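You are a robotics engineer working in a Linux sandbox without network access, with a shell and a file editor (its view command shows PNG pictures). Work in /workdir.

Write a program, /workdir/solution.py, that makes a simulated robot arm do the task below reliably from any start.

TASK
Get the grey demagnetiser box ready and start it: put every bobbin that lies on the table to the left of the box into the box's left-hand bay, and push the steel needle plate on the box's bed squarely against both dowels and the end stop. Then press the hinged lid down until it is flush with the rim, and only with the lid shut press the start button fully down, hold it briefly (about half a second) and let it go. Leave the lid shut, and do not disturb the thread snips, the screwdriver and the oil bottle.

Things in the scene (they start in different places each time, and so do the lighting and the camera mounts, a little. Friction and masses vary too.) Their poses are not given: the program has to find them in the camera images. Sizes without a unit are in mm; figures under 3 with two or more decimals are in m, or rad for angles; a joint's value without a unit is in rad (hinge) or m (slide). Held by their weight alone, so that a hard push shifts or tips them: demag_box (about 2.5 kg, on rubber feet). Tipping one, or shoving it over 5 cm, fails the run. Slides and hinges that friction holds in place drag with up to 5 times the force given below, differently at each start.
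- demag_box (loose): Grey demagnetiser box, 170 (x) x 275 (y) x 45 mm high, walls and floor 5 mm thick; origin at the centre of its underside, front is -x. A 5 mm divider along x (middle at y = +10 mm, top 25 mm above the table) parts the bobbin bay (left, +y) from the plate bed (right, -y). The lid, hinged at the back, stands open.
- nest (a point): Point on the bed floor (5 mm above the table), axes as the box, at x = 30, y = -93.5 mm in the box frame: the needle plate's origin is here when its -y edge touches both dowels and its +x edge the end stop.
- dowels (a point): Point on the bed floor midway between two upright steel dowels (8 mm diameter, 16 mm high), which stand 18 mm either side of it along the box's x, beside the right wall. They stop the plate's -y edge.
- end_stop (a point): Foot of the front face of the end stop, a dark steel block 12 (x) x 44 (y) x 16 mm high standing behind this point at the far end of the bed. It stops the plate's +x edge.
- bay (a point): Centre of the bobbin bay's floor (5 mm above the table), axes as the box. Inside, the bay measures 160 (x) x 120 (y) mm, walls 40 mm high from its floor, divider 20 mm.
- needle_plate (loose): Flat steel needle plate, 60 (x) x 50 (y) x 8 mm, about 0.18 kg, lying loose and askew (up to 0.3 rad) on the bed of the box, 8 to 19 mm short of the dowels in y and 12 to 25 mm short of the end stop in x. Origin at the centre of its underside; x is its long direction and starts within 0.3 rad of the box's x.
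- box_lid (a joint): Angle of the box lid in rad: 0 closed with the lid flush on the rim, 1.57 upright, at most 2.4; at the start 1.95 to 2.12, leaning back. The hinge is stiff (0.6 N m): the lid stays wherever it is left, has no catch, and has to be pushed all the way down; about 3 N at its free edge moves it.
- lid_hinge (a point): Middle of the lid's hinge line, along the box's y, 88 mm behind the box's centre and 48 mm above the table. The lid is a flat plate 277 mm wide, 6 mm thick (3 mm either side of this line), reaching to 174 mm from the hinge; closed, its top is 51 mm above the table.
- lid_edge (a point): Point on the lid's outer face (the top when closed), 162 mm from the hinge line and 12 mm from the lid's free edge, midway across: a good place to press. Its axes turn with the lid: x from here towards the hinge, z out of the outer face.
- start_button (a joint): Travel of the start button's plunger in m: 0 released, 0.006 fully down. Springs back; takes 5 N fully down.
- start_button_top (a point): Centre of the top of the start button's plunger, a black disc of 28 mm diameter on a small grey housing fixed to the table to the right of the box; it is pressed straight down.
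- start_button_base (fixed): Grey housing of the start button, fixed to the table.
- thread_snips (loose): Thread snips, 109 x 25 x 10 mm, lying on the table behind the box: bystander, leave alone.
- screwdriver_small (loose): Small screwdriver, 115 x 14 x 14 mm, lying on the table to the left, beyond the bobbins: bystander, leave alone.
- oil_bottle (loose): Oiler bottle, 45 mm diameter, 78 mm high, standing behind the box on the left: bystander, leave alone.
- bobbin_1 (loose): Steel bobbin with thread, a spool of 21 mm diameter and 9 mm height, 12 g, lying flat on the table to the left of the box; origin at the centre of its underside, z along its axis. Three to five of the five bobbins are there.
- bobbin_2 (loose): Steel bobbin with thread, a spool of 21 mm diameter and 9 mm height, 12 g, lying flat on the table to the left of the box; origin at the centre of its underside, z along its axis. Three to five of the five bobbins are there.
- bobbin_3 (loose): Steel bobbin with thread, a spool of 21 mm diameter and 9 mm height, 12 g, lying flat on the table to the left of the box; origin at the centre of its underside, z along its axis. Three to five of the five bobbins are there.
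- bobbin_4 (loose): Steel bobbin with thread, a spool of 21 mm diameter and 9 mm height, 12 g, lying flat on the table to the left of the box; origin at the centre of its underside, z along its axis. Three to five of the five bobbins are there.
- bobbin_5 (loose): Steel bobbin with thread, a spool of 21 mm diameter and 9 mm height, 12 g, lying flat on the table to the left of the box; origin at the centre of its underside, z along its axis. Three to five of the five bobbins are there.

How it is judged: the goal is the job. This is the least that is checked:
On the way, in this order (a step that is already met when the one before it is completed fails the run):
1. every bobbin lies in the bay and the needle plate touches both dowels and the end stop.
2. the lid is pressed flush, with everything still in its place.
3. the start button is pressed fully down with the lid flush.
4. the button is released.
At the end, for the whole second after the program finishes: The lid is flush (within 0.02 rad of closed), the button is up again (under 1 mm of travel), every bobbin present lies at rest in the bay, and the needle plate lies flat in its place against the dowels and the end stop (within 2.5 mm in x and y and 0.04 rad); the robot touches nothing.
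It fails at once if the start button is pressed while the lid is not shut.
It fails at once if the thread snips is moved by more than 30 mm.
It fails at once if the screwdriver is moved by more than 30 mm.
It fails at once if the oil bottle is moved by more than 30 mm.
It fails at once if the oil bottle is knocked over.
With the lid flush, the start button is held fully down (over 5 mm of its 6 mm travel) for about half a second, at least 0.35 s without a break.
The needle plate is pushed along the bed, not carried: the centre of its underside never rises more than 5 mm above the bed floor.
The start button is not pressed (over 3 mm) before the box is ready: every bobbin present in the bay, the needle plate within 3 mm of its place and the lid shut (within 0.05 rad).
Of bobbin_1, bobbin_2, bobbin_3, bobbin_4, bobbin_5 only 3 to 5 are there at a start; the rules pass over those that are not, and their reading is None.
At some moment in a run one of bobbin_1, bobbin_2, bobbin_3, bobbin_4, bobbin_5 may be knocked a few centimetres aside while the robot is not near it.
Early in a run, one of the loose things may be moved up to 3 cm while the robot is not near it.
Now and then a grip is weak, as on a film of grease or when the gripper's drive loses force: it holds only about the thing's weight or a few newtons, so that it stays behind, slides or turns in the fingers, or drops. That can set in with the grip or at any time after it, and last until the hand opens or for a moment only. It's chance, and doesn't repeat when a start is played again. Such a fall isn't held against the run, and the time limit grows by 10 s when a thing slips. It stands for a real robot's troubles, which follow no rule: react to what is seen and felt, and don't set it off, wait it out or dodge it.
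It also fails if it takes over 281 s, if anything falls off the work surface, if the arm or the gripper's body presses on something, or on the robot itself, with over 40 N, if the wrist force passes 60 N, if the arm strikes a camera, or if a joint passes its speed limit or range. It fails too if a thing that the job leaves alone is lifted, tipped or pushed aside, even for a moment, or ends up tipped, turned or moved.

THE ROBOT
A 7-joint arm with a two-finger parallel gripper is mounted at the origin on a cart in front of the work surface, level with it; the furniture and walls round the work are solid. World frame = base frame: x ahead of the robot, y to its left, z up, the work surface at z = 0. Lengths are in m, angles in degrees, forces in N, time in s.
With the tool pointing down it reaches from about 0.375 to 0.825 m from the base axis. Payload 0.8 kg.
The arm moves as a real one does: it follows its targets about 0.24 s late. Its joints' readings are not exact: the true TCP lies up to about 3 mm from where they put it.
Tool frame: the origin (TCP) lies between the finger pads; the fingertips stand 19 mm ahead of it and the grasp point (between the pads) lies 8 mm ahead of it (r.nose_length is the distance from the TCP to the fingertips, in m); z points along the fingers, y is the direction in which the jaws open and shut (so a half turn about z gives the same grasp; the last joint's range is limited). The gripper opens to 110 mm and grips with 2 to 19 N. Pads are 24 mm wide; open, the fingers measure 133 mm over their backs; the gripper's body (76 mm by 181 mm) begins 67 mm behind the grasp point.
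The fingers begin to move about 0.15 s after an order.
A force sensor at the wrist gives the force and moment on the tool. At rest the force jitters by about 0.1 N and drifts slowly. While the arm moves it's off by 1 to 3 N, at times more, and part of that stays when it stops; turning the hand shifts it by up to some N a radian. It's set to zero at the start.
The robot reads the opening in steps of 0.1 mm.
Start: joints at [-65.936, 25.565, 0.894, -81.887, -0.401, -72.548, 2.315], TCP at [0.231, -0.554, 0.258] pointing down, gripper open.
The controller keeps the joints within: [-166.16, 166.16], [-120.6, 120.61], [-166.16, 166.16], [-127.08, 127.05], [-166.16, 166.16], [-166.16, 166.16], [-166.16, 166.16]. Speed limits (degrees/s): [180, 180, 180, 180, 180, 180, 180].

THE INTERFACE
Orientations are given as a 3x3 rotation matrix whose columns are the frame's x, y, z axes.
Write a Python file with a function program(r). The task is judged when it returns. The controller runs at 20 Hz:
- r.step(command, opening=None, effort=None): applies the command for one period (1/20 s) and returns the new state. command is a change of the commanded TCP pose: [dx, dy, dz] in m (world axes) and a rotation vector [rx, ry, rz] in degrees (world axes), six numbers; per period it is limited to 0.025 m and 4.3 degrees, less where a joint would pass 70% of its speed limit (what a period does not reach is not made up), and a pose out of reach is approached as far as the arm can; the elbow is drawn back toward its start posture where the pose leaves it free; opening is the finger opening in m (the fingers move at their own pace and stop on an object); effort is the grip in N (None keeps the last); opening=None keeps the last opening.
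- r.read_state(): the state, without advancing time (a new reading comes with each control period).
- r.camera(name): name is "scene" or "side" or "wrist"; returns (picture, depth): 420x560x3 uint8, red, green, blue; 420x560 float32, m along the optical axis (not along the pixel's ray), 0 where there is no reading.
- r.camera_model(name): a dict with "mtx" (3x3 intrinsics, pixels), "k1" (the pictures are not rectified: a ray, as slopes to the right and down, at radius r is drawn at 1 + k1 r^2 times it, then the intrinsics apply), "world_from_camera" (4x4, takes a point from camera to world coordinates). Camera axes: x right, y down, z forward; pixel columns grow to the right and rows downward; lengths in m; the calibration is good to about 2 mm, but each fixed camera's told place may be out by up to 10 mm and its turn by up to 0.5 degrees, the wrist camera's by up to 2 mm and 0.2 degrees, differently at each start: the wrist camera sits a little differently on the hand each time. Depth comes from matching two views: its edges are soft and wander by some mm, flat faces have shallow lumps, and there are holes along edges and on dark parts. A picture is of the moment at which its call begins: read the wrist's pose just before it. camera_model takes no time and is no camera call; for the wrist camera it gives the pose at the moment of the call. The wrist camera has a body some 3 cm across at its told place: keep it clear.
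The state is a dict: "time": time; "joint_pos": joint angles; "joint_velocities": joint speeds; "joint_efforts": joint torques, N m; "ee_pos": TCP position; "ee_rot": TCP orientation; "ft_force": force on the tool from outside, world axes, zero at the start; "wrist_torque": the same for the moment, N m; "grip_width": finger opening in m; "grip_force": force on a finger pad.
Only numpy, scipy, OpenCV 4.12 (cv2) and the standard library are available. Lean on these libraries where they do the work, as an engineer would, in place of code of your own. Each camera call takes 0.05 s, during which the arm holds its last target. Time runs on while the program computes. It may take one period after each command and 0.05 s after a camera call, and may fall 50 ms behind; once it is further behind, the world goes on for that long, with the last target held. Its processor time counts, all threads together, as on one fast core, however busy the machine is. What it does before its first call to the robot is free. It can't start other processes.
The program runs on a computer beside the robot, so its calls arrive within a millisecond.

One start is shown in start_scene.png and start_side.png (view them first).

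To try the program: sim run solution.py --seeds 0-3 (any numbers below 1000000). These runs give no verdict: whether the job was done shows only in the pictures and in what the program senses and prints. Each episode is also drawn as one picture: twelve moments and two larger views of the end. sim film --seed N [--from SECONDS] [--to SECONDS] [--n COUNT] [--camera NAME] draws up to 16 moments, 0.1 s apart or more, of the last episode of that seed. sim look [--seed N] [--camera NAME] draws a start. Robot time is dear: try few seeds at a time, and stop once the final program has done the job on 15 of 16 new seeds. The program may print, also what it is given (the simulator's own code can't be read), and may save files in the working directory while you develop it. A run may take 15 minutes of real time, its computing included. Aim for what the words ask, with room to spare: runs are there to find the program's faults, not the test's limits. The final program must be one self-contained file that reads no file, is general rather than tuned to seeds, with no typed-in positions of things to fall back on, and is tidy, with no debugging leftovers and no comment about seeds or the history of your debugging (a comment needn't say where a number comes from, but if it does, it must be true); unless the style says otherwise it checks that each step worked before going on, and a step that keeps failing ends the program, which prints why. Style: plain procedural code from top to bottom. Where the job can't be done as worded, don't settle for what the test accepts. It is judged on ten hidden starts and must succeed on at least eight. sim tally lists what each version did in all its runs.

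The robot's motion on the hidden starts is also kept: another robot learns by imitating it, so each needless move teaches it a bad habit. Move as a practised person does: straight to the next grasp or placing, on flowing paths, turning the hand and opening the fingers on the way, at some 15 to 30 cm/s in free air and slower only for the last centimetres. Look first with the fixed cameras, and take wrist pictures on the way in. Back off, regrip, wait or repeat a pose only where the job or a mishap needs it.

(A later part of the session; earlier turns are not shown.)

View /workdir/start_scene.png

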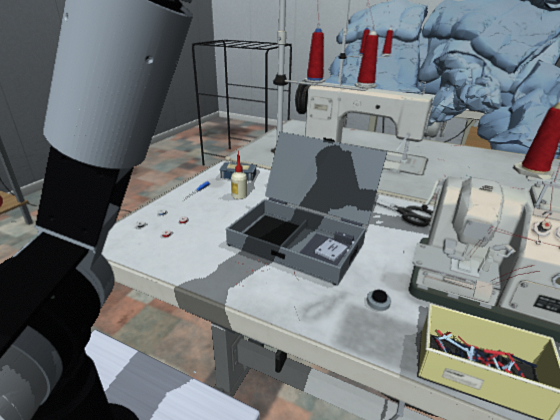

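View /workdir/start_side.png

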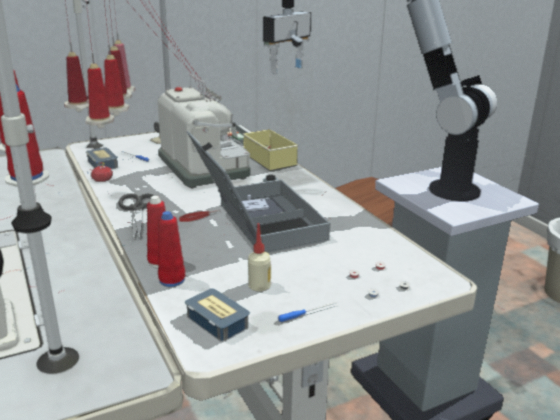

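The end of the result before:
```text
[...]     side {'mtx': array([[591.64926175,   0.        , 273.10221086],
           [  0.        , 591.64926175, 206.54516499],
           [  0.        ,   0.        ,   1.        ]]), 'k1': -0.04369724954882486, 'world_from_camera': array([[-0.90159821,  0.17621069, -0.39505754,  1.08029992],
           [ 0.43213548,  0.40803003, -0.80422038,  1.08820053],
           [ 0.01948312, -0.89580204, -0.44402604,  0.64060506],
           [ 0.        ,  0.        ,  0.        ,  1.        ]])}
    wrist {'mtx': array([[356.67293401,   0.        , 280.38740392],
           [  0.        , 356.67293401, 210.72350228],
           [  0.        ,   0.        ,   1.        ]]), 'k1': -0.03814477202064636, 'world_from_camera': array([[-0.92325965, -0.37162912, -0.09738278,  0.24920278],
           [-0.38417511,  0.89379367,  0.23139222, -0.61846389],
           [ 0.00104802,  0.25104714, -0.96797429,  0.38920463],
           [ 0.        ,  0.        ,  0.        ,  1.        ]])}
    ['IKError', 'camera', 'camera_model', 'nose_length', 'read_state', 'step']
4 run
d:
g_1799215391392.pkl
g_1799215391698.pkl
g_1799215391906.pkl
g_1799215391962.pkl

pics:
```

```bash
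cd /workdir; cat > viz.py <<'E'
import numpy as np, cv2, pickle, glob
def cloud(m,d):
    K=m['mtx'];v,u=np.mgrid[:d.shape[0],:d.shape[1]]
    x=(u-K[0,2])/K[0,0];y=(v-K[1,2])/K[1,1]
    a,b=x.copy(),y.copy()
    for _ in range(5):
        f=1+m['k1']*(a*a+b*b);a=x/f;b=y/f
    P=np.stack([a*d,b*d,d],-1);T=m['world_from_camera']
    return P@T[:3,:3].T+T[:3,3]
def top(m,p,d,x0=.2,x1=1.0,y0=-.6,y1=.6,res=.002,zmax=.1):
    P=cloud(m,d);ok=(d>0)&(P[...,2]<.35)&(P[...,2]>-.05);P=P[ok];c=p[ok]
    o=np.argsort(P[:,2]);P=P[o];c=c[o]
    H=int((x1-x0)/res);W=int((y1-y0)/res)
    i=((x1-P[:,0])/res).astype(int);j=((y1-P[:,1])/res).astype(int)
    k=(i>=0)&(i<H)&(j>=0)&(j<W)
    im=np.zeros((H,W,3),np.uint8);h=im.copy()
    im[i[k],j[k]]=c[k][:,::-1]
    col=cv2.applyColorMap(np.clip((P[k,2]+.02)/(zmax+.02)*255,0,255).astype(np.uint8)[:,None],cv2.COLORMAP_TURBO)[:,0]
    h[i[k],j[k]]=col
    return np.hstack([im,h])
if __name__=='__main__':
    fs=sorted(glob.glob('d/g_*'))
    g=pickle.load(open(fs[0],'rb'))
    cv2.imwrite('pics/t.png',np.vstack([top(*g['scene']),top(*g['side'])]))
    rows=[]
    for f in fs:
        g=pickle.load(open(f,'rb'));rows.append(np.hstack([g[n][1][...,::-1] for n in ['scene','side','wrist']]))
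    cv2.imwrite('pics/a.png',np.vstack(rows))
E
python3 viz.py
```

View /workdir/pics/t.png

View /workdir/pics/a.png

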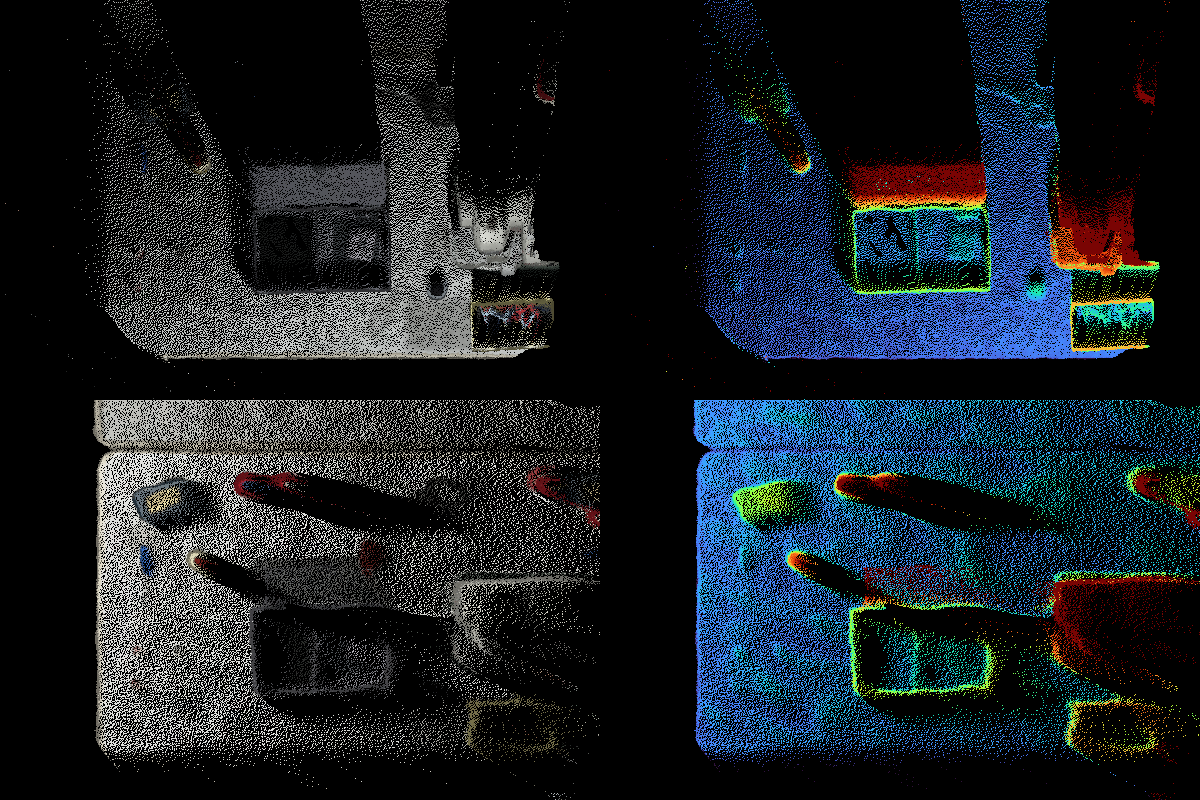

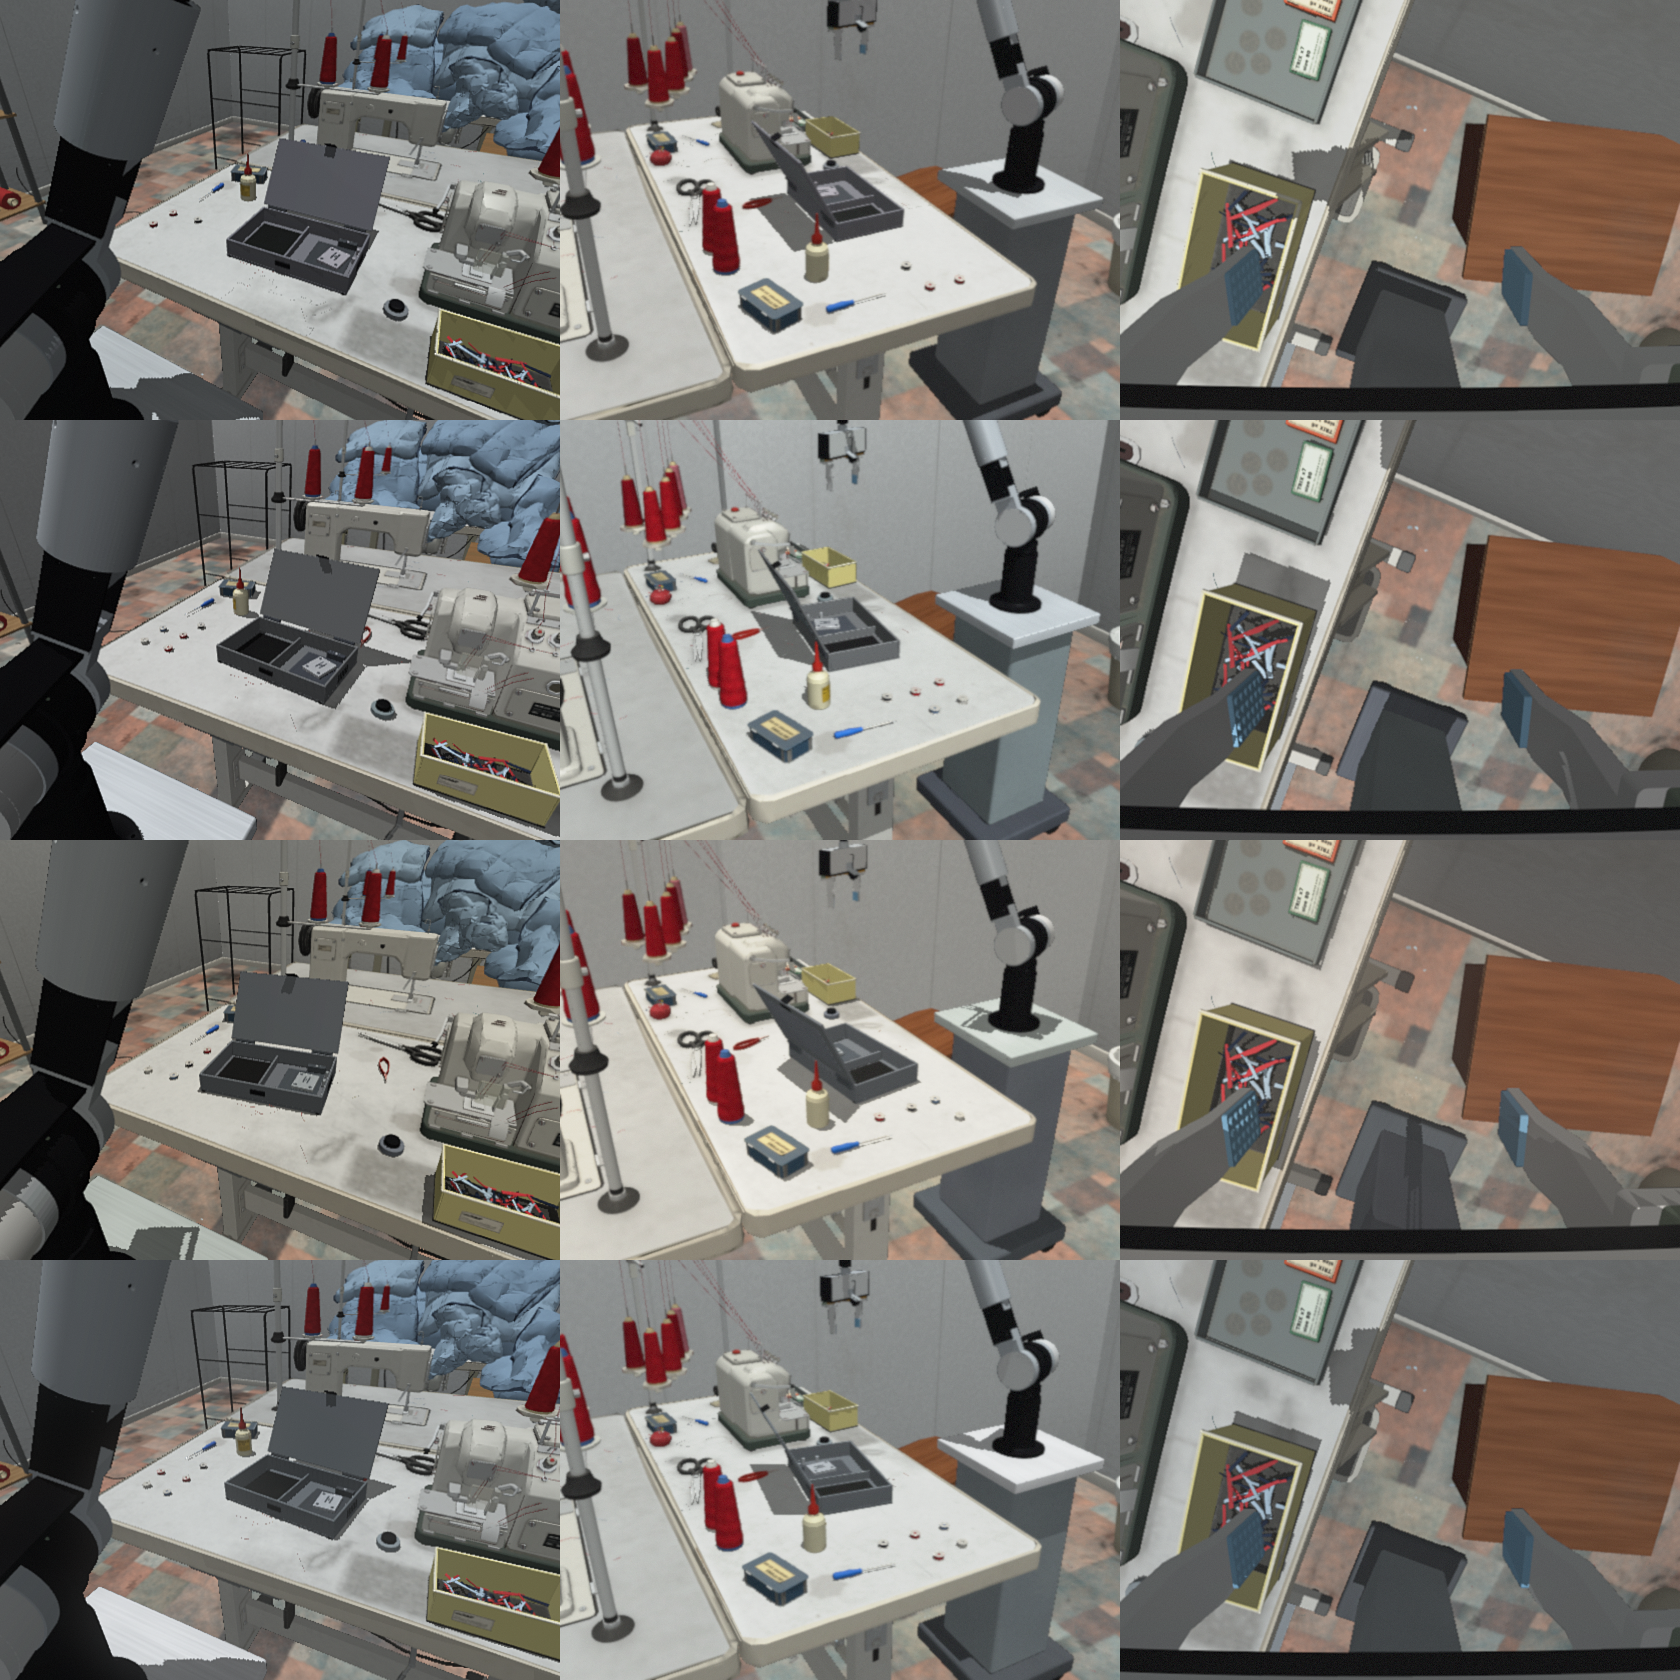

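```bash
cd /workdir; cat > grab2.py <<'E'
import numpy as np, pickle, time
from scipy.spatial.transform import Rotation as Ro
def down(y): 
    c,s=np.cos(y),np.sin(y); return np.array([[c,s,0],[s,-c,0],[0,0,-1.]])
def program(r):
    s=r.read_state(); out={'log':[],'shots':[]}
    for n in ['scene','side']:
        m=r.camera_model(n); p,d=r.camera(n); out[n]=(m,p,d)
    cur=[s['ee_pos'].copy(),s['ee_rot'].copy()]
    def go(p,R,T,op=None,w=10):
        p=np.array(p);d=p-cur[0];rv=Ro.from_matrix(R@cur[1].T).as_rotvec(degrees=True);n=int(T*20);l=0
        for i in range(1,n+1+w):
            t=min(1,i/n);u=t**3*(10-15*t+6*t*t)
            s=r.step(list(d*(u-l))+list(rv*(u-l)),opening=op);l=u;s['cmd']=cur[0]+d*u;out['log'].append(s)
        cur[:]=p,R
    def shot():
        s=r.read_state();m=r.camera_model('wrist');p,d=r.camera('wrist');out['shots'].append((m,p,d,s));print(s['ee_pos'].round(4),cur[0],s['ft_force'].round(2),s['joint_pos'].round(0))
    go([.46,-.2,.25],down(0),2.2,.04);shot()
    go([.48,0,.22],down(0),1.2);shot()
    go([.48,.27,.2],down(0),1.4);shot()
    go([.48,.28,.1],down(0),1);shot()
    for n in ['scene','side']:
        m=r.camera_model(n); p,d=r.camera(n); out[n+'2']=(m,p,d)
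    go([.46,.08,.12],down(0),1.2);shot()
    go([.46,-.06,.11],down(0),1.2,0);shot()
    pickle.dump(out,open('d/h_%d.pkl'%int(time.time()*1000),'wb'))
E
sim run grab2.py --seeds 4-6; python3 -c "
from viz import *
fs=sorted(glob.glob('d/h_*'))
for k,f in enumerate(fs):
    g=pickle.load(open(f,'rb'));im=[s[1][...,::-1] for s in g['shots']]
    hs=[]
    for m,p,d,s in g['shots']:
        z=cloud(m,d)[...,2];c=cv2.applyColorMap(np.clip((z+.01)/.07*255,0,255).astype(np.uint8),cv2.COLORMAP_TURBO);c[d==0]=0;hs.append(c)
    cv2.imwrite('pics/h%d.png'%k,np.vstack([np.hstack(im[:3]),np.hstack(hs[:3]),np.hstack(im[3:]),np.hstack(hs[3:])]))
for s in g['log'][54:125:2]: print(round(s['time'],2),s['cmd'].round(4),s['ee_pos'].round(4),s['ft_force'].round(2))
"; ls pics
```

View /workdir/pics/h0.png

```text
seed 4: ran (13.0 s)
  peaks (forces smoothed over 0.04 s; joint_speed as a share of its limit): {'wrist_N': 0.69, 'joint_speed': 0.23}
  printed:
    [ 0.4599 -0.2005  0.2507] [ 0.46 -0.2   0.25] [ 3.29 -1.33  0.18] [ -31.   13.   12. -100.   -3.  -67.  -18.]
    [ 0.4791 -0.0009  0.2201] [0.48 0.   0.22] [ 3.49 -1.15 -0.11] [  -6.   12.   10. -106.   -3.  -62.    5.]
    [0.4802 0.2692 0.2009] [0.48 0.27 0.2 ] [ 3.35 -1.31 -0.06] [ 23.  21.  11. -97.  -4. -62.  35.]
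    [0.4799 0.2795 0.101 ] [0.48 0.28 0.1 ] [ 3.68 -1.26 -0.04] [  29.   29.    5. -101.   -3.  -50.   35.]
    [0.4601 0.08   0.1206] [0.46 0.08 0.12] [ 3.  -1.5 -0.1] [  14.   20.   -2. -112.    1.  -48.   12.]
    [ 0.4597 -0.06    0.1107] [ 0.46 -0.06  0.11] [ 3.41 -1.48 -0.13] [  -0.   21.   -6. -112.    3.  -46.   -7.]
seed 5: ran (13.0 s)
  peaks (forces smoothed over 0.04 s; joint_speed as a share of its limit): {'wrist_N': 0.69, 'joint_speed': 0.23}
  printed:
    [ 0.4599 -0.2005  0.2506] [ 0.46 -0.2   0.25] [-1.92 -2.43 -0.07] [ -31.   13.   12. -100.   -3.  -67.  -18.]
    [ 0.4792 -0.0009  0.2202] [0.48 0.   0.22] [-1.66 -2.47  0.09] [  -6.   12.   10. -106.   -3.  -62.    5.]
    [0.4802 0.2691 0.2009] [0.48 0.27 0.2 ] [-1.57 -2.29 -0.07] [ 23.  21.  11. -97.  -4. -62.  35.]
    [0.48   0.2794 0.101 ] [0.48 0.28 0.1 ] [-1.59 -2.3  -0.11] [  29.   29.    5. -101.   -3.  -50.   35.]
    [0.4601 0.08   0.1206] [0.46 0.08 0.12] [-1.77 -1.92  0.1 ] [  14.   20.   -2. -112.    1.  -48.   12.]
    [ 0.4597 -0.06    0.1107] [ 0.46 -0.06  0.11] [-1.35 -2.24  0.11] [  -0.   21.   -6. -112.    3.  -46.   -7.]
seed 6: ran (13.0 s)
  peaks (forces smoothed over 0.04 s; joint_speed as a share of its limit): {'wrist_N': 0.69, 'joint_speed': 0.23}
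  printed:
    [ 0.4599 -0.2005  0.2506] [ 0.46 -0.2   0.25] [-4.28 -0.79 -0.11] [ -31.   13.   12. -100.   -3.  -67.  -18.]
    [ 0.4792 -0.0009  0.2201] [0.48 0.   0.22] [-4.46 -0.94  0.13] [  -6.   12.   10. -106.   -3.  -62.    5.]
    [0.4802 0.2692 0.2009] [0.48 0.27 0.2 ] [-4.47 -0.88 -0.14] [ 23.  21.  11. -97.  -4. -62.  35.]
    [0.48   0.2795 0.101 ] [0.48 0.28 0.1 ] [-4.29 -0.74  0.22] [  29.   29.    5. -101.   -3.  -50.   35.]
    [0.4601 0.08   0.1206] [0.46 0.08 0.12] [-4.41 -0.39  0.14] [  14.   20.   -2. -112.    1.  -48.   12.]
    [ 0.4597 -0.06    0.1107] [ 0.46 -0.06  0.11] [-4.39 -0.84 -0.  ] [  -0.   21.   -6. -112.    3.  -46.   -7.]
seed 4 drawn, picture: /workdir/pics/film_7_4.png
seed 5 drawn, picture: /workdir/pics/film_7_5.png
seed 6 drawn, picture: /workdir/pics/film_7_6.png
3 run
2.9 [ 0.46   -0.1999  0.25  ] [ 0.46   -0.2005  0.2507] [ 3.34 -1.24  0.14]
3.0 [ 0.4603 -0.1968  0.2495] [ 0.46   -0.2004  0.2507] [ 3.22 -1.26 -0.1 ]
3.1 [ 0.4613 -0.1871  0.2481] [ 0.4601 -0.1995  0.2506] [ 3.14 -1.51 -0.09]
3.2 [ 0.463  -0.1696  0.2454] [ 0.4615 -0.196   0.2506] [ 3.54 -1.8  -0.05]
3.3 [ 0.4655 -0.145   0.2417] [ 0.4645 -0.1873  0.2494] [ 4.04 -2.    0.68]
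3.4 [ 0.4684 -0.1156  0.2373] [ 0.4655 -0.1712  0.2461] [ 3.89 -1.51  0.16]
3.5 [ 0.4716 -0.0844  0.2327] [ 0.4671 -0.1509  0.2428] [ 3.17 -1.73  0.18]
3.6 [ 0.4745 -0.055   0.2283] [ 0.4699 -0.1249  0.2389] [ 3.97 -0.73  0.23]
3.7 [ 0.477  -0.0304  0.2246] [ 0.4733 -0.0956  0.2346] [ 3.36 -1.13  0.19]
3.8 [ 0.4787 -0.0129  0.2219] [ 0.4761 -0.0675  0.2305] [ 3.45 -1.37 -0.12]
3.9 [ 0.4797 -0.0032  0.2205] [ 0.4784 -0.0432  0.2277] [ 2.76 -1.03 -0.85]
4.0 [ 4.8e-01 -1.0e-04  2.2e-01] [ 0.4799 -0.0246  0.2263] [ 3.17 -1.51 -0.36]
4.1 [0.48 0.   0.22] [ 0.4807 -0.0121  0.2248] [ 3.43 -1.13 -0.61]
4.2 [0.48 0.   0.22] [ 0.4809 -0.0039  0.2231] [ 3.54 -0.98 -0.17]
4.3 [0.48 0.   0.22] [ 0.4807 -0.0011  0.222 ] [ 3.39 -1.21 -0.42]
4.4 [0.48 0.   0.22] [ 0.4801 -0.0011  0.2212] [ 3.42 -1.47  0.24]
4.5 [0.48 0.   0.22] [ 0.4795 -0.001   0.2204] [ 3.47 -1.27 -0.21]
4.65 [4.8e-01 1.0e-04 2.2e-01] [ 0.4785 -0.0008  0.2196] [ 3.5  -1.17 -0.01]
4.75 [0.48   0.0028 0.2198] [ 0.478  -0.0006  0.2191] [ 3.59 -1.3   0.11]
4.85 [0.48   0.0116 0.2191] [4.779e-01 2.000e-04 2.190e-01] [ 3.48 -1.49  0.28]
4.95 [0.48   0.0279 0.2179] [0.4788 0.0038 0.2194] [ 3.19 -1.53  0.05]
5.05 [0.48   0.052  0.2161] [0.4795 0.0124 0.2193] [ 3.58 -1.46 -0.38]
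5.15 [0.48   0.0824 0.2139] [0.4798 0.0266 0.2183] [ 3.33 -0.83  0.05]
5.25 [0.48   0.117  0.2113] [0.4801 0.0467 0.2167] [ 4.01 -2.05 -0.5 ]
5.35 [0.48   0.153  0.2087] [0.4807 0.074  0.2147] [ 2.6  -2.   -0.28]
5.45 [0.48   0.1876 0.2061] [0.4812 0.1059 0.2124] [ 2.82 -1.82 -0.91]
5.55 [0.48   0.218  0.2039] [0.4817 0.1397 0.2099] [ 3.45 -1.24 -0.38]
5.65 [0.48   0.2421 0.2021] [0.4821 0.1731 0.2074] [ 3.77 -0.61  0.  ]
5.75 [0.48   0.2584 0.2009] [0.4819 0.2032 0.2051] [ 4.03 -0.98  0.44]
5.85 [0.48   0.2672 0.2002] [0.4815 0.2281 0.2032] [ 2.67 -1.06 -0.23]
5.95 [0.48   0.2699 0.2   ] [0.4811 0.2464 0.2018] [ 3.18 -1.25 -0.42]
6.05 [0.48 0.27 0.2 ] [0.4803 0.2589 0.2011] [ 3.79 -0.96 -0.3 ]
6.15 [0.48 0.27 0.2 ] [0.4794 0.2667 0.2009] [ 3.46 -0.77 -0.44]
6.25 [0.48 0.27 0.2 ] [0.4797 0.2687 0.2009] [ 3.27 -1.39  0.01]
6.35 [0.48 0.27 0.2 ] [0.4801 0.2689 0.2009] [ 3.17 -1.62  0.01]
6.45 [0.48 0.27 0.2 ] [0.4802 0.2691 0.2009] [ 3.48 -1.46 -0.03]
a.png
film_7_4.png
film_7_5.png
film_7_6.png
h0.png
h1.png
h2.png
t.png
```

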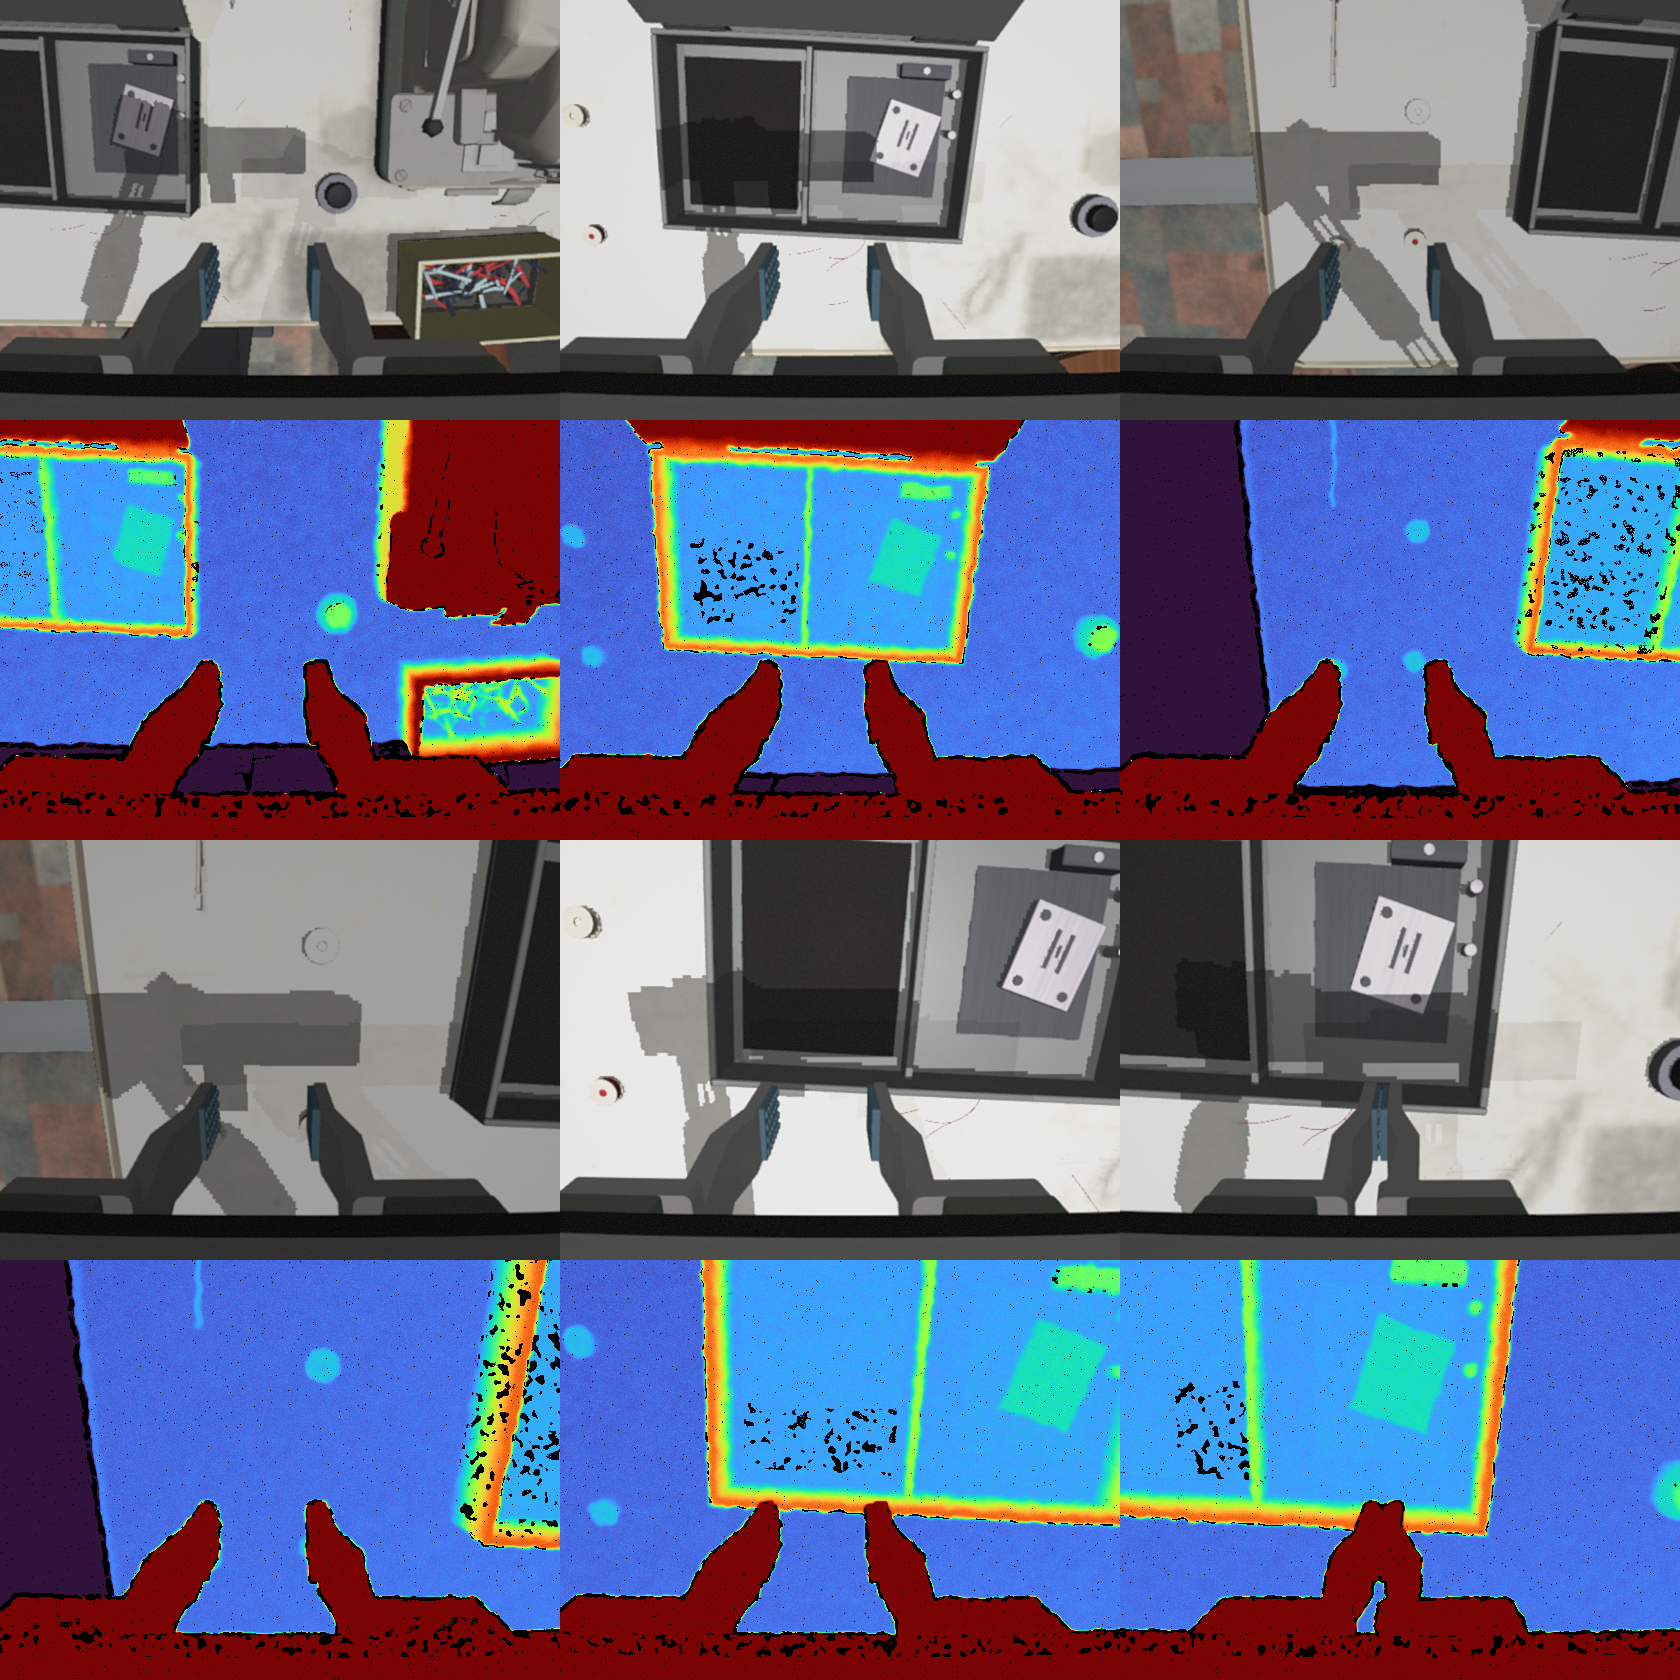

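```bash
cd /workdir; cat > an.py <<'E'
from viz import *
fs=sorted(glob.glob('d/h_*'))
g=pickle.load(open(fs[0],'rb'))
for k in (4,5):
    m,p,d,s=g['shots'][k];P=cloud(m,d);Q=(P-s['ee_pos'])@s['ee_rot']
    er=cv2.dilate(d,np.ones((5,5)))-cv2.erode(d,np.ones((5,5)))<.01
    print(s['grip_width'], (m['world_from_camera'][:3,3]-s['ee_pos'])@s['ee_rot'])
    for z in np.arange(.02,-.08,-.006):
        q=Q[(d>0)&er&(abs(Q[...,2]-z)<.003)]
        o=[]
        for sg in(1,-1):
            a=q[q[:,1]*sg>0]
            if len(a)>3:o.append((np.percentile(a[:,1],[1,99])*1000).round(1).tolist()+[round(np.percentile(a[:,0],95)*1000,1)])
        print(round(z*1000),o)
for f in fs:
    g=pickle.load(open(f,'rb'))
    for m,p,d,s in g['shots']:
        P=cloud(m,d);k=(d>0)&(abs(P[...,2])<.005);q=P[k]
        for _ in range(3):
            A=np.c_[q[:,:2]-s['ee_pos'][:2],np.ones(len(q))];c=np.linalg.lstsq(A,q[:,2],rcond=None)[0];e=q[:,2]-A@c;q=q[abs(e)<2*e.std()]
        print(c.round(4),e.std().round(4))
    print()
rows=[]
for f in fs:
    g=pickle.load(open(f,'rb'));row=[]
    for n,(a,b,c,e) in (('scene',(170,270,110,260)),('side',(230,330,310,460))):
        m,p,d=g[n];z=cloud(m,d)[...,2];z0=np.median(z[a:b,c:e][abs(z[a:b,c:e])<.03])
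        h=cv2.applyColorMap(np.clip((z-z0+.01)/.025*255,0,255).astype(np.uint8),cv2.COLORMAP_TURBO)
        row+=[cv2.resize(x[a:b,c:e],None,fx=3,fy=3,interpolation=0) for x in(p[...,::-1],h)]
    rows.append(np.hstack(row))
cv2.imwrite('pics/a.png',np.vstack(rows))
g=pickle.load(open(fs[0],'rb'));cv2.imwrite('pics/b.png',cv2.resize(np.hstack([g['scene2'][1],g['side2'][1]])[...,::-1],None,fx=1.6,fy=1.6))
E
python3 an.py
```

View /workdir/pics/a.png

View /workdir/pics/b.png

```text
0.03996 [ 0.06684287  0.00854161 -0.13254288]
20 []
14 [[22.4, 26.7, np.float64(13.2)], [-25.0, -21.0, np.float64(13.0)]]
8 [[21.1, 26.6, np.float64(13.3)], [-24.8, -19.3, np.float64(13.1)]]
2 [[20.8, 26.9, np.float64(13.5)], [-25.1, -18.9, np.float64(13.1)]]
-4 [[20.8, 26.9, np.float64(13.5)], [-25.3, -19.2, np.float64(13.5)]]
-10 [[20.8, 26.0, np.float64(13.4)], [-25.1, -19.5, np.float64(13.3)]]
-16 [[23.1, 28.1, np.float64(13.7)], [-26.9, -22.0, np.float64(13.5)]]
-22 [[24.0, 29.8, np.float64(13.2)], [-28.3, -22.6, np.float64(13.2)]]
-28 [[25.3, 32.4, np.float64(13.2)], [-29.8, -23.9, np.float64(13.1)]]
-34 [[26.8, 33.1, np.float64(13.2)], [-30.7, -25.1, np.float64(13.4)]]
-40 [[26.4, 31.9, np.float64(13.2)], [-30.3, -24.6, np.float64(13.6)]]
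-46 [[25.6, 31.8, np.float64(13.3)], [-30.6, -23.9, np.float64(13.6)]]
-52 [[25.2, 31.4, np.float64(14.0)], [-29.7, -23.3, np.float64(13.9)]]
-58 [[-25.9, -22.4, np.float64(14.1)]]
-64 [[23.0, 50.5, np.float64(20.4)], [-48.1, -21.8, np.float64(20.6)]]
-70 [[23.1, 50.7, np.float64(20.6)], [-48.6, -21.9, np.float64(20.9)]]
-76 [[11.3, 51.2, np.float64(22.2)], [-47.0, -14.2, np.float64(22.4)]]
0.000444 [ 0.06685566  0.00853928 -0.13255008]
20 []
14 [[2.6, 7.6, np.float64(13.1)], [-5.3, -1.5, np.float64(13.7)]]
8 [[0.0, 7.6, np.float64(13.3)], [-5.6, -0.2, np.float64(13.3)]]
2 [[0.0, 7.7, np.float64(13.5)], [-5.7, -0.0, np.float64(13.2)]]
-4 [[0.0, 7.3, np.float64(13.5)], [-6.0, -0.0, np.float64(13.5)]]
-10 [[0.0, 6.8, np.float64(12.9)], [-6.2, -0.1, np.float64(13.6)]]
-16 [[3.9, 9.2, np.float64(13.6)], [-7.0, -2.2, np.float64(13.8)]]
-22 [[4.3, 10.8, np.float64(13.7)], [-8.9, -2.9, np.float64(13.5)]]
-28 [[5.8, 12.1, np.float64(13.9)], [-10.8, -4.5, np.float64(14.0)]]
-34 [[7.3, 13.3, np.float64(13.9)], [-11.5, -5.9, np.float64(13.6)]]
-40 [[7.3, 13.2, np.float64(13.9)], [-11.4, -5.8, np.float64(13.6)]]
-46 [[6.4, 12.6, np.float64(13.8)], [-11.0, -4.7, np.float64(13.6)]]
-52 [[6.6, 12.4, np.float64(13.9)], [-10.3, -4.4, np.float64(13.7)]]
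-58 []
-64 [[5.3, 31.3, np.float64(20.6)], [-29.2, -3.0, np.float64(20.7)]]
-70 [[4.7, 31.5, np.float64(20.8)], [-30.0, -2.6, np.float64(20.9)]]
-76 [[5.6, 34.0, np.float64(22.2)], [-30.9, -3.3, np.float64(22.3)]]
[ 0.0006  0.0051 -0.0007] 0.0016
[ 0.0002 -0.0017 -0.0001] 0.0019
[-0.0042 -0.0051 -0.0009] 0.0007
[-0.0044 -0.0045 -0.0007] 0.0006
[ 0.0149 -0.0132  0.0009] 0.0018
[0.0104 0.0111 0.0012] 0.0018

[-0.0029  0.      0.0043] 0.0005
[-0.0035 -0.0007  0.0042] 0.0005
[-0.0027 -0.0018  0.0042] 0.0005
[-0.0046 -0.0027  0.0037] 0.0005
[-0.0058 -0.001   0.0037] 0.0005
[-0.0061  0.0001  0.0037] 0.0005

[-0.0068  0.0004  0.    ] 0.0008
[-0.0066 -0.0018 -0.0001] 0.0008
[-0.0055 -0.004  -0.0001] 0.0007
[-0.0055 -0.0035 -0.0003] 0.0006
[ 0.0075 -0.0112  0.0007] 0.0016
[0.0131 0.0081 0.0014] 0.0017
```

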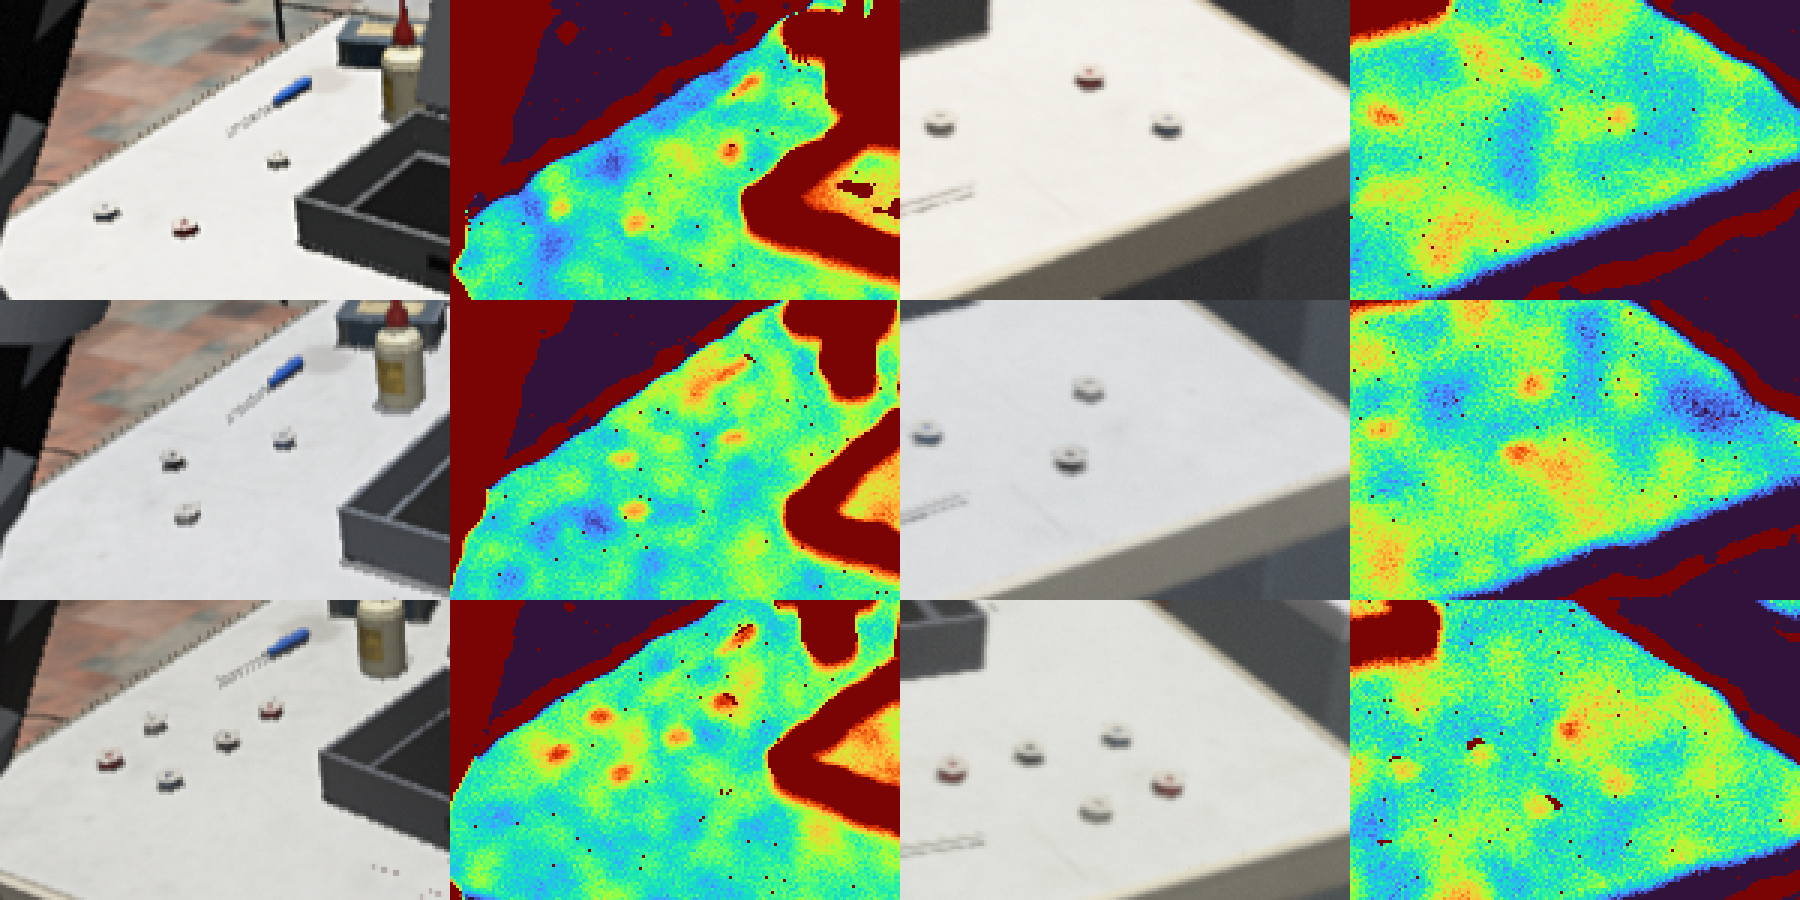

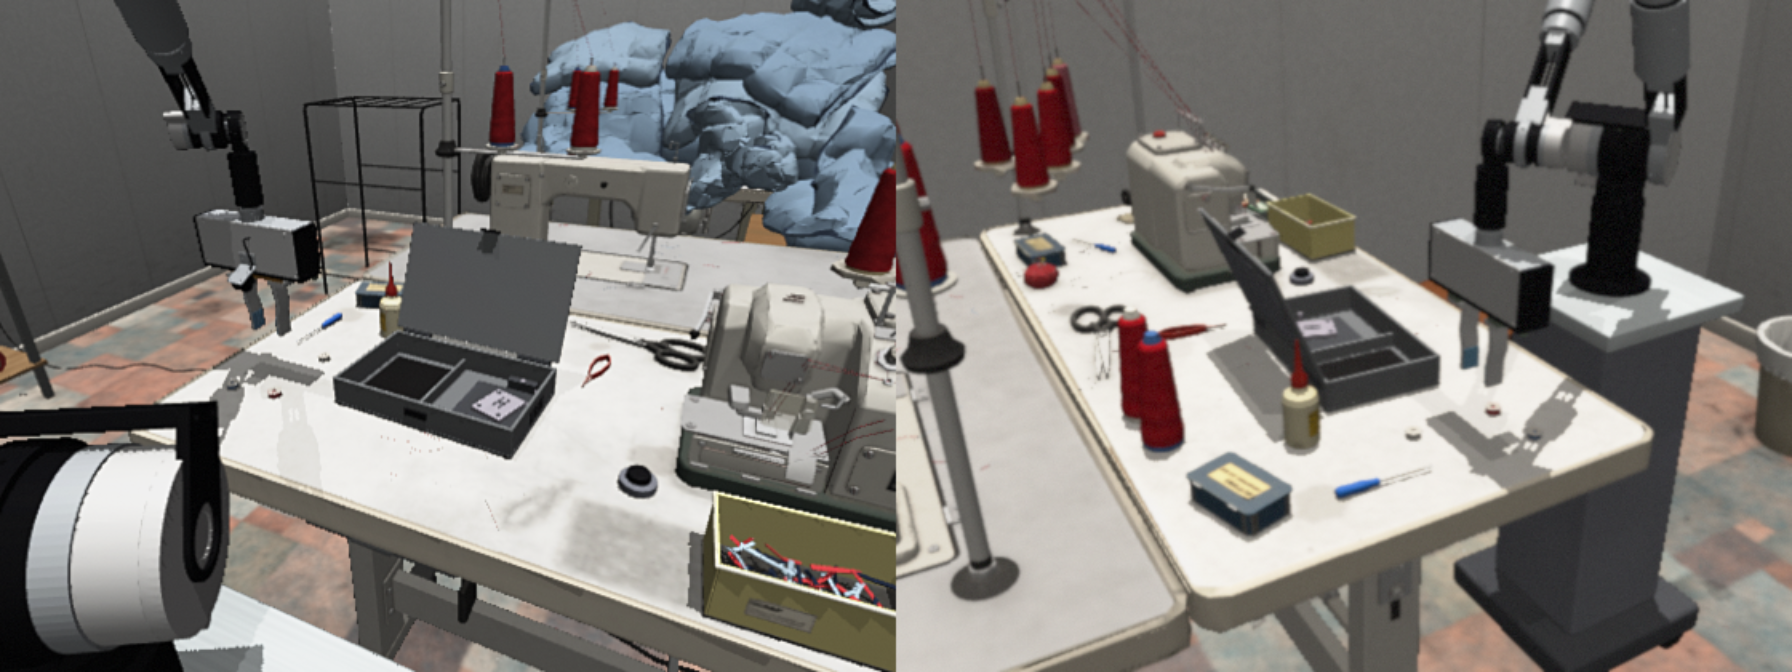

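```bash
cd /workdir; cat > an.py <<'E'
from viz import *
L=[]
for f in sorted(glob.glob('d/g_*')):
    g=pickle.load(open(f,'rb'));L.append(g['wrist']+(g['s'],))
for f in sorted(glob.glob('d/h_*')):
    g=pickle.load(open(f,'rb'));L+=g['shots'][1:6:2]
for m,p,d,s in L:
    P=cloud(m,d);Q=(P-s['ee_pos'])@s['ee_rot']*1000;w=s['grip_width']*500
    er=(cv2.dilate(d,np.ones((7,7)))-cv2.erode(d,np.ones((7,7)))<.012)&(d>0)&(d<.18)
    q=Q[er]
    f=q[(q[:,2]>-45)&(q[:,2]<10)&(q[:,0]>9)]
    c=q[(q[:,2]>-76)&(q[:,2]<-66)&(abs(q[:,1])>w+8)&(abs(q[:,1])<w+25)]
    b=q[(q[:,2]<-80)]
    near=(d>0)&(d<.175);rows=np.where(near.sum(1)>8)[0]
    print(round(w),'xfront',np.median(f[:,0]).round(2),'ymid',((np.median(f[f[:,1]>0,1])+np.median(f[f[:,1]<0,1]))/2).round(2),'tipz',np.percentile(q[q[:,2]>-10,2],99).round(1),'body',np.median(b,0).round(1),'row',rows[0])
g=pickle.load(open(sorted(glob.glob('d/h_*'))[1],'rb'))
m,p,d,s=g['shots'][5];P=cloud(m,d)
print((P[10:240:10,::20,2]*1000).round(0).astype(int))
E
python3 an.py; python3 -c "import numpy,scipy;print(numpy.__version__,scipy.__version__)"
```

```text
55 xfront 11.06 ymid -0.1 tipz 10.8 body [ 21.3   6.6 -85.8] row 248
55 xfront 10.0 ymid 0.54 tipz 11.6 body [ 19.8  13.4 -84.4] row 251
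55 xfront 10.36 ymid -1.06 tipz 11.1 body [ 20.4  14.3 -84.7] row 250
55 xfront 10.46 ymid 0.81 tipz 10.4 body [ 20.5  13.4 -85.4] row 250
20 xfront 12.59 ymid 1.04 tipz 10.6 body [ 22.6  10.  -86. ] row 243
20 xfront 12.67 ymid 0.75 tipz 65.0 body [ 22.6   5.4 -85.9] row 0
0 xfront 13.04 ymid 0.44 tipz 67.5 body [ 22.6   8.5 -86.1] row 243
20 xfront 11.85 ymid 1.4 tipz 8.5 body [ 21.6   8.3 -85.9] row 249
20 xfront 11.82 ymid 0.73 tipz 9.1 body [ 21.6   8.2 -85.9] row 248
0 xfront 11.99 ymid 0.9 tipz 67.2 body [ 21.6   8.6 -86. ] row 249
20 xfront 11.95 ymid 0.09 tipz 11.2 body [ 21.9   7.5 -85.6] row 245
20 xfront 12.02 ymid 0.41 tipz 11.6 body [ 21.9   7.  -85.3] row 244
0 xfront 12.12 ymid 0.48 tipz 67.2 body [ 21.9   8.8 -85.2] row 246
[[ 19   9   9   7   8   6   7   9  10   7  18   9   7   8   8   7   8   8
    9  12   8   8   8  30  47   2   3   4]
 [ 20   8   9   8   9   9  10   9   8  10  22   8   8   8   8   9   8   8
   23  24  24  24   8  29  47   3   2   1]
 [ 20   8  10   8  10   9   9  10   9   9  13   8   8  10   9   8   8   9
   24  24  25  23   7  32  45   4   3   3]
 [ 20   9  10  10   9   9  10  10   8   9  13   9   7   9   8   8   9  10
    9  11  16   9   9  34  43   3   4   4]
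 [ 24   9   9  10  10   8  10  11   9   9  13   8  10   8   9   9  10  10
    8   9   9  10  11  36 243   2   3   3]
 [ 24   9  10  10   9   8   8   8   8  10  21  10   8   8  10  10  14  15
   15  12   9  13  14  38   6   3   4   2]
 [ 25  10   9   9  10   8   8   9   9   9  16   9   8   9   9  10  17  18
   16  15  14   9  11  39  10   2   3   5]
 [ 27   9   9   9  10   9   9   9   9   9 243   9   9   8   9  10  17  16
   18  17  11   8  14  40   5   4   3   2]
 [ 27  12  10  10  10   9   9  10   8  10  21   7   9   8   9   9  17  17
   17  17   9   8  18  43   3   2   3   3]
 [ 29  14   9   9   9   8  10   9   9   9  14   9   9   9   8  10  17  17
   16  18   9   9  16  41   2   4   3   3]
 [ 31  15   9   9  10  11   8  10   9  10  14   8   8   8   9  11  17  17
   17  16   9   9  17  44   3   2   3   5]
 [ 31  14  10  10   9   8   9  10  10  10  12   9   9   9   9   9  17  17
   16  17   9  21  20  46   3   2   4   4]
 [ 32  16  10   9   9  10  10   9  10   8  18   8   9   8   8   9  17  17
   17  18   8  11  24  45   4   2   3   3]
 [ 34  18  10  10  10   9   9  11   8  10  12   8  11   8   8  10  17  17
   16  17  10   9  24  49   3   5   2   2]
 [ 35  19  10  10   8   9  10   9  10   9   9   9   9   9  10  10  17  16
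   17  16   9   9  27  47   3   3   3   4]
 [ 36  20   9   9   9   9   9   9   9  10  10   9   8   9   8   8  10   9
    9  16   9  10  28  48   3   3   4   3]
 [ 37  21  10   9   9  11  11  10   9  10  11   8   8   8   9  10   9   9
    9   9   9  10  28  49   2   4   3   3]
 [ 38  23  10  10   8  10  10  10  10   9  11   9   9   9  10  10   9   9
   10  10  10   8  31  46   3   3   4   2]
 [ 38  23  10  10  11   7  10  10  10  11   9   8   9   9   9   9   8  10
    9   9   9   9  32 243   3   3   4   3]
 [ 42  25   8  10   9  10   8   9   9   9  12   8   9   9   9   9  11   9
   10  10   9   9  31  13   4   2   4   4]
 [ 43  26   9   9   9  10  10   9   9  10  10   9  10   8  10  11  10  10
   10  10  10   9  34  10   4   3   3   3]
 [ 42  28   9   9  10   9  10  11  10  10  11  10  10   9   9  10   8  10
   10   9  10   9  37   4   3   3   2   3]
 [ 44  30  10  10   8  10  10  10  10  10  11  10   9  10  11   9  10   9
    9  10   9  12  38   3   4   3   3   3]]
2.3.5 1.16.1
```

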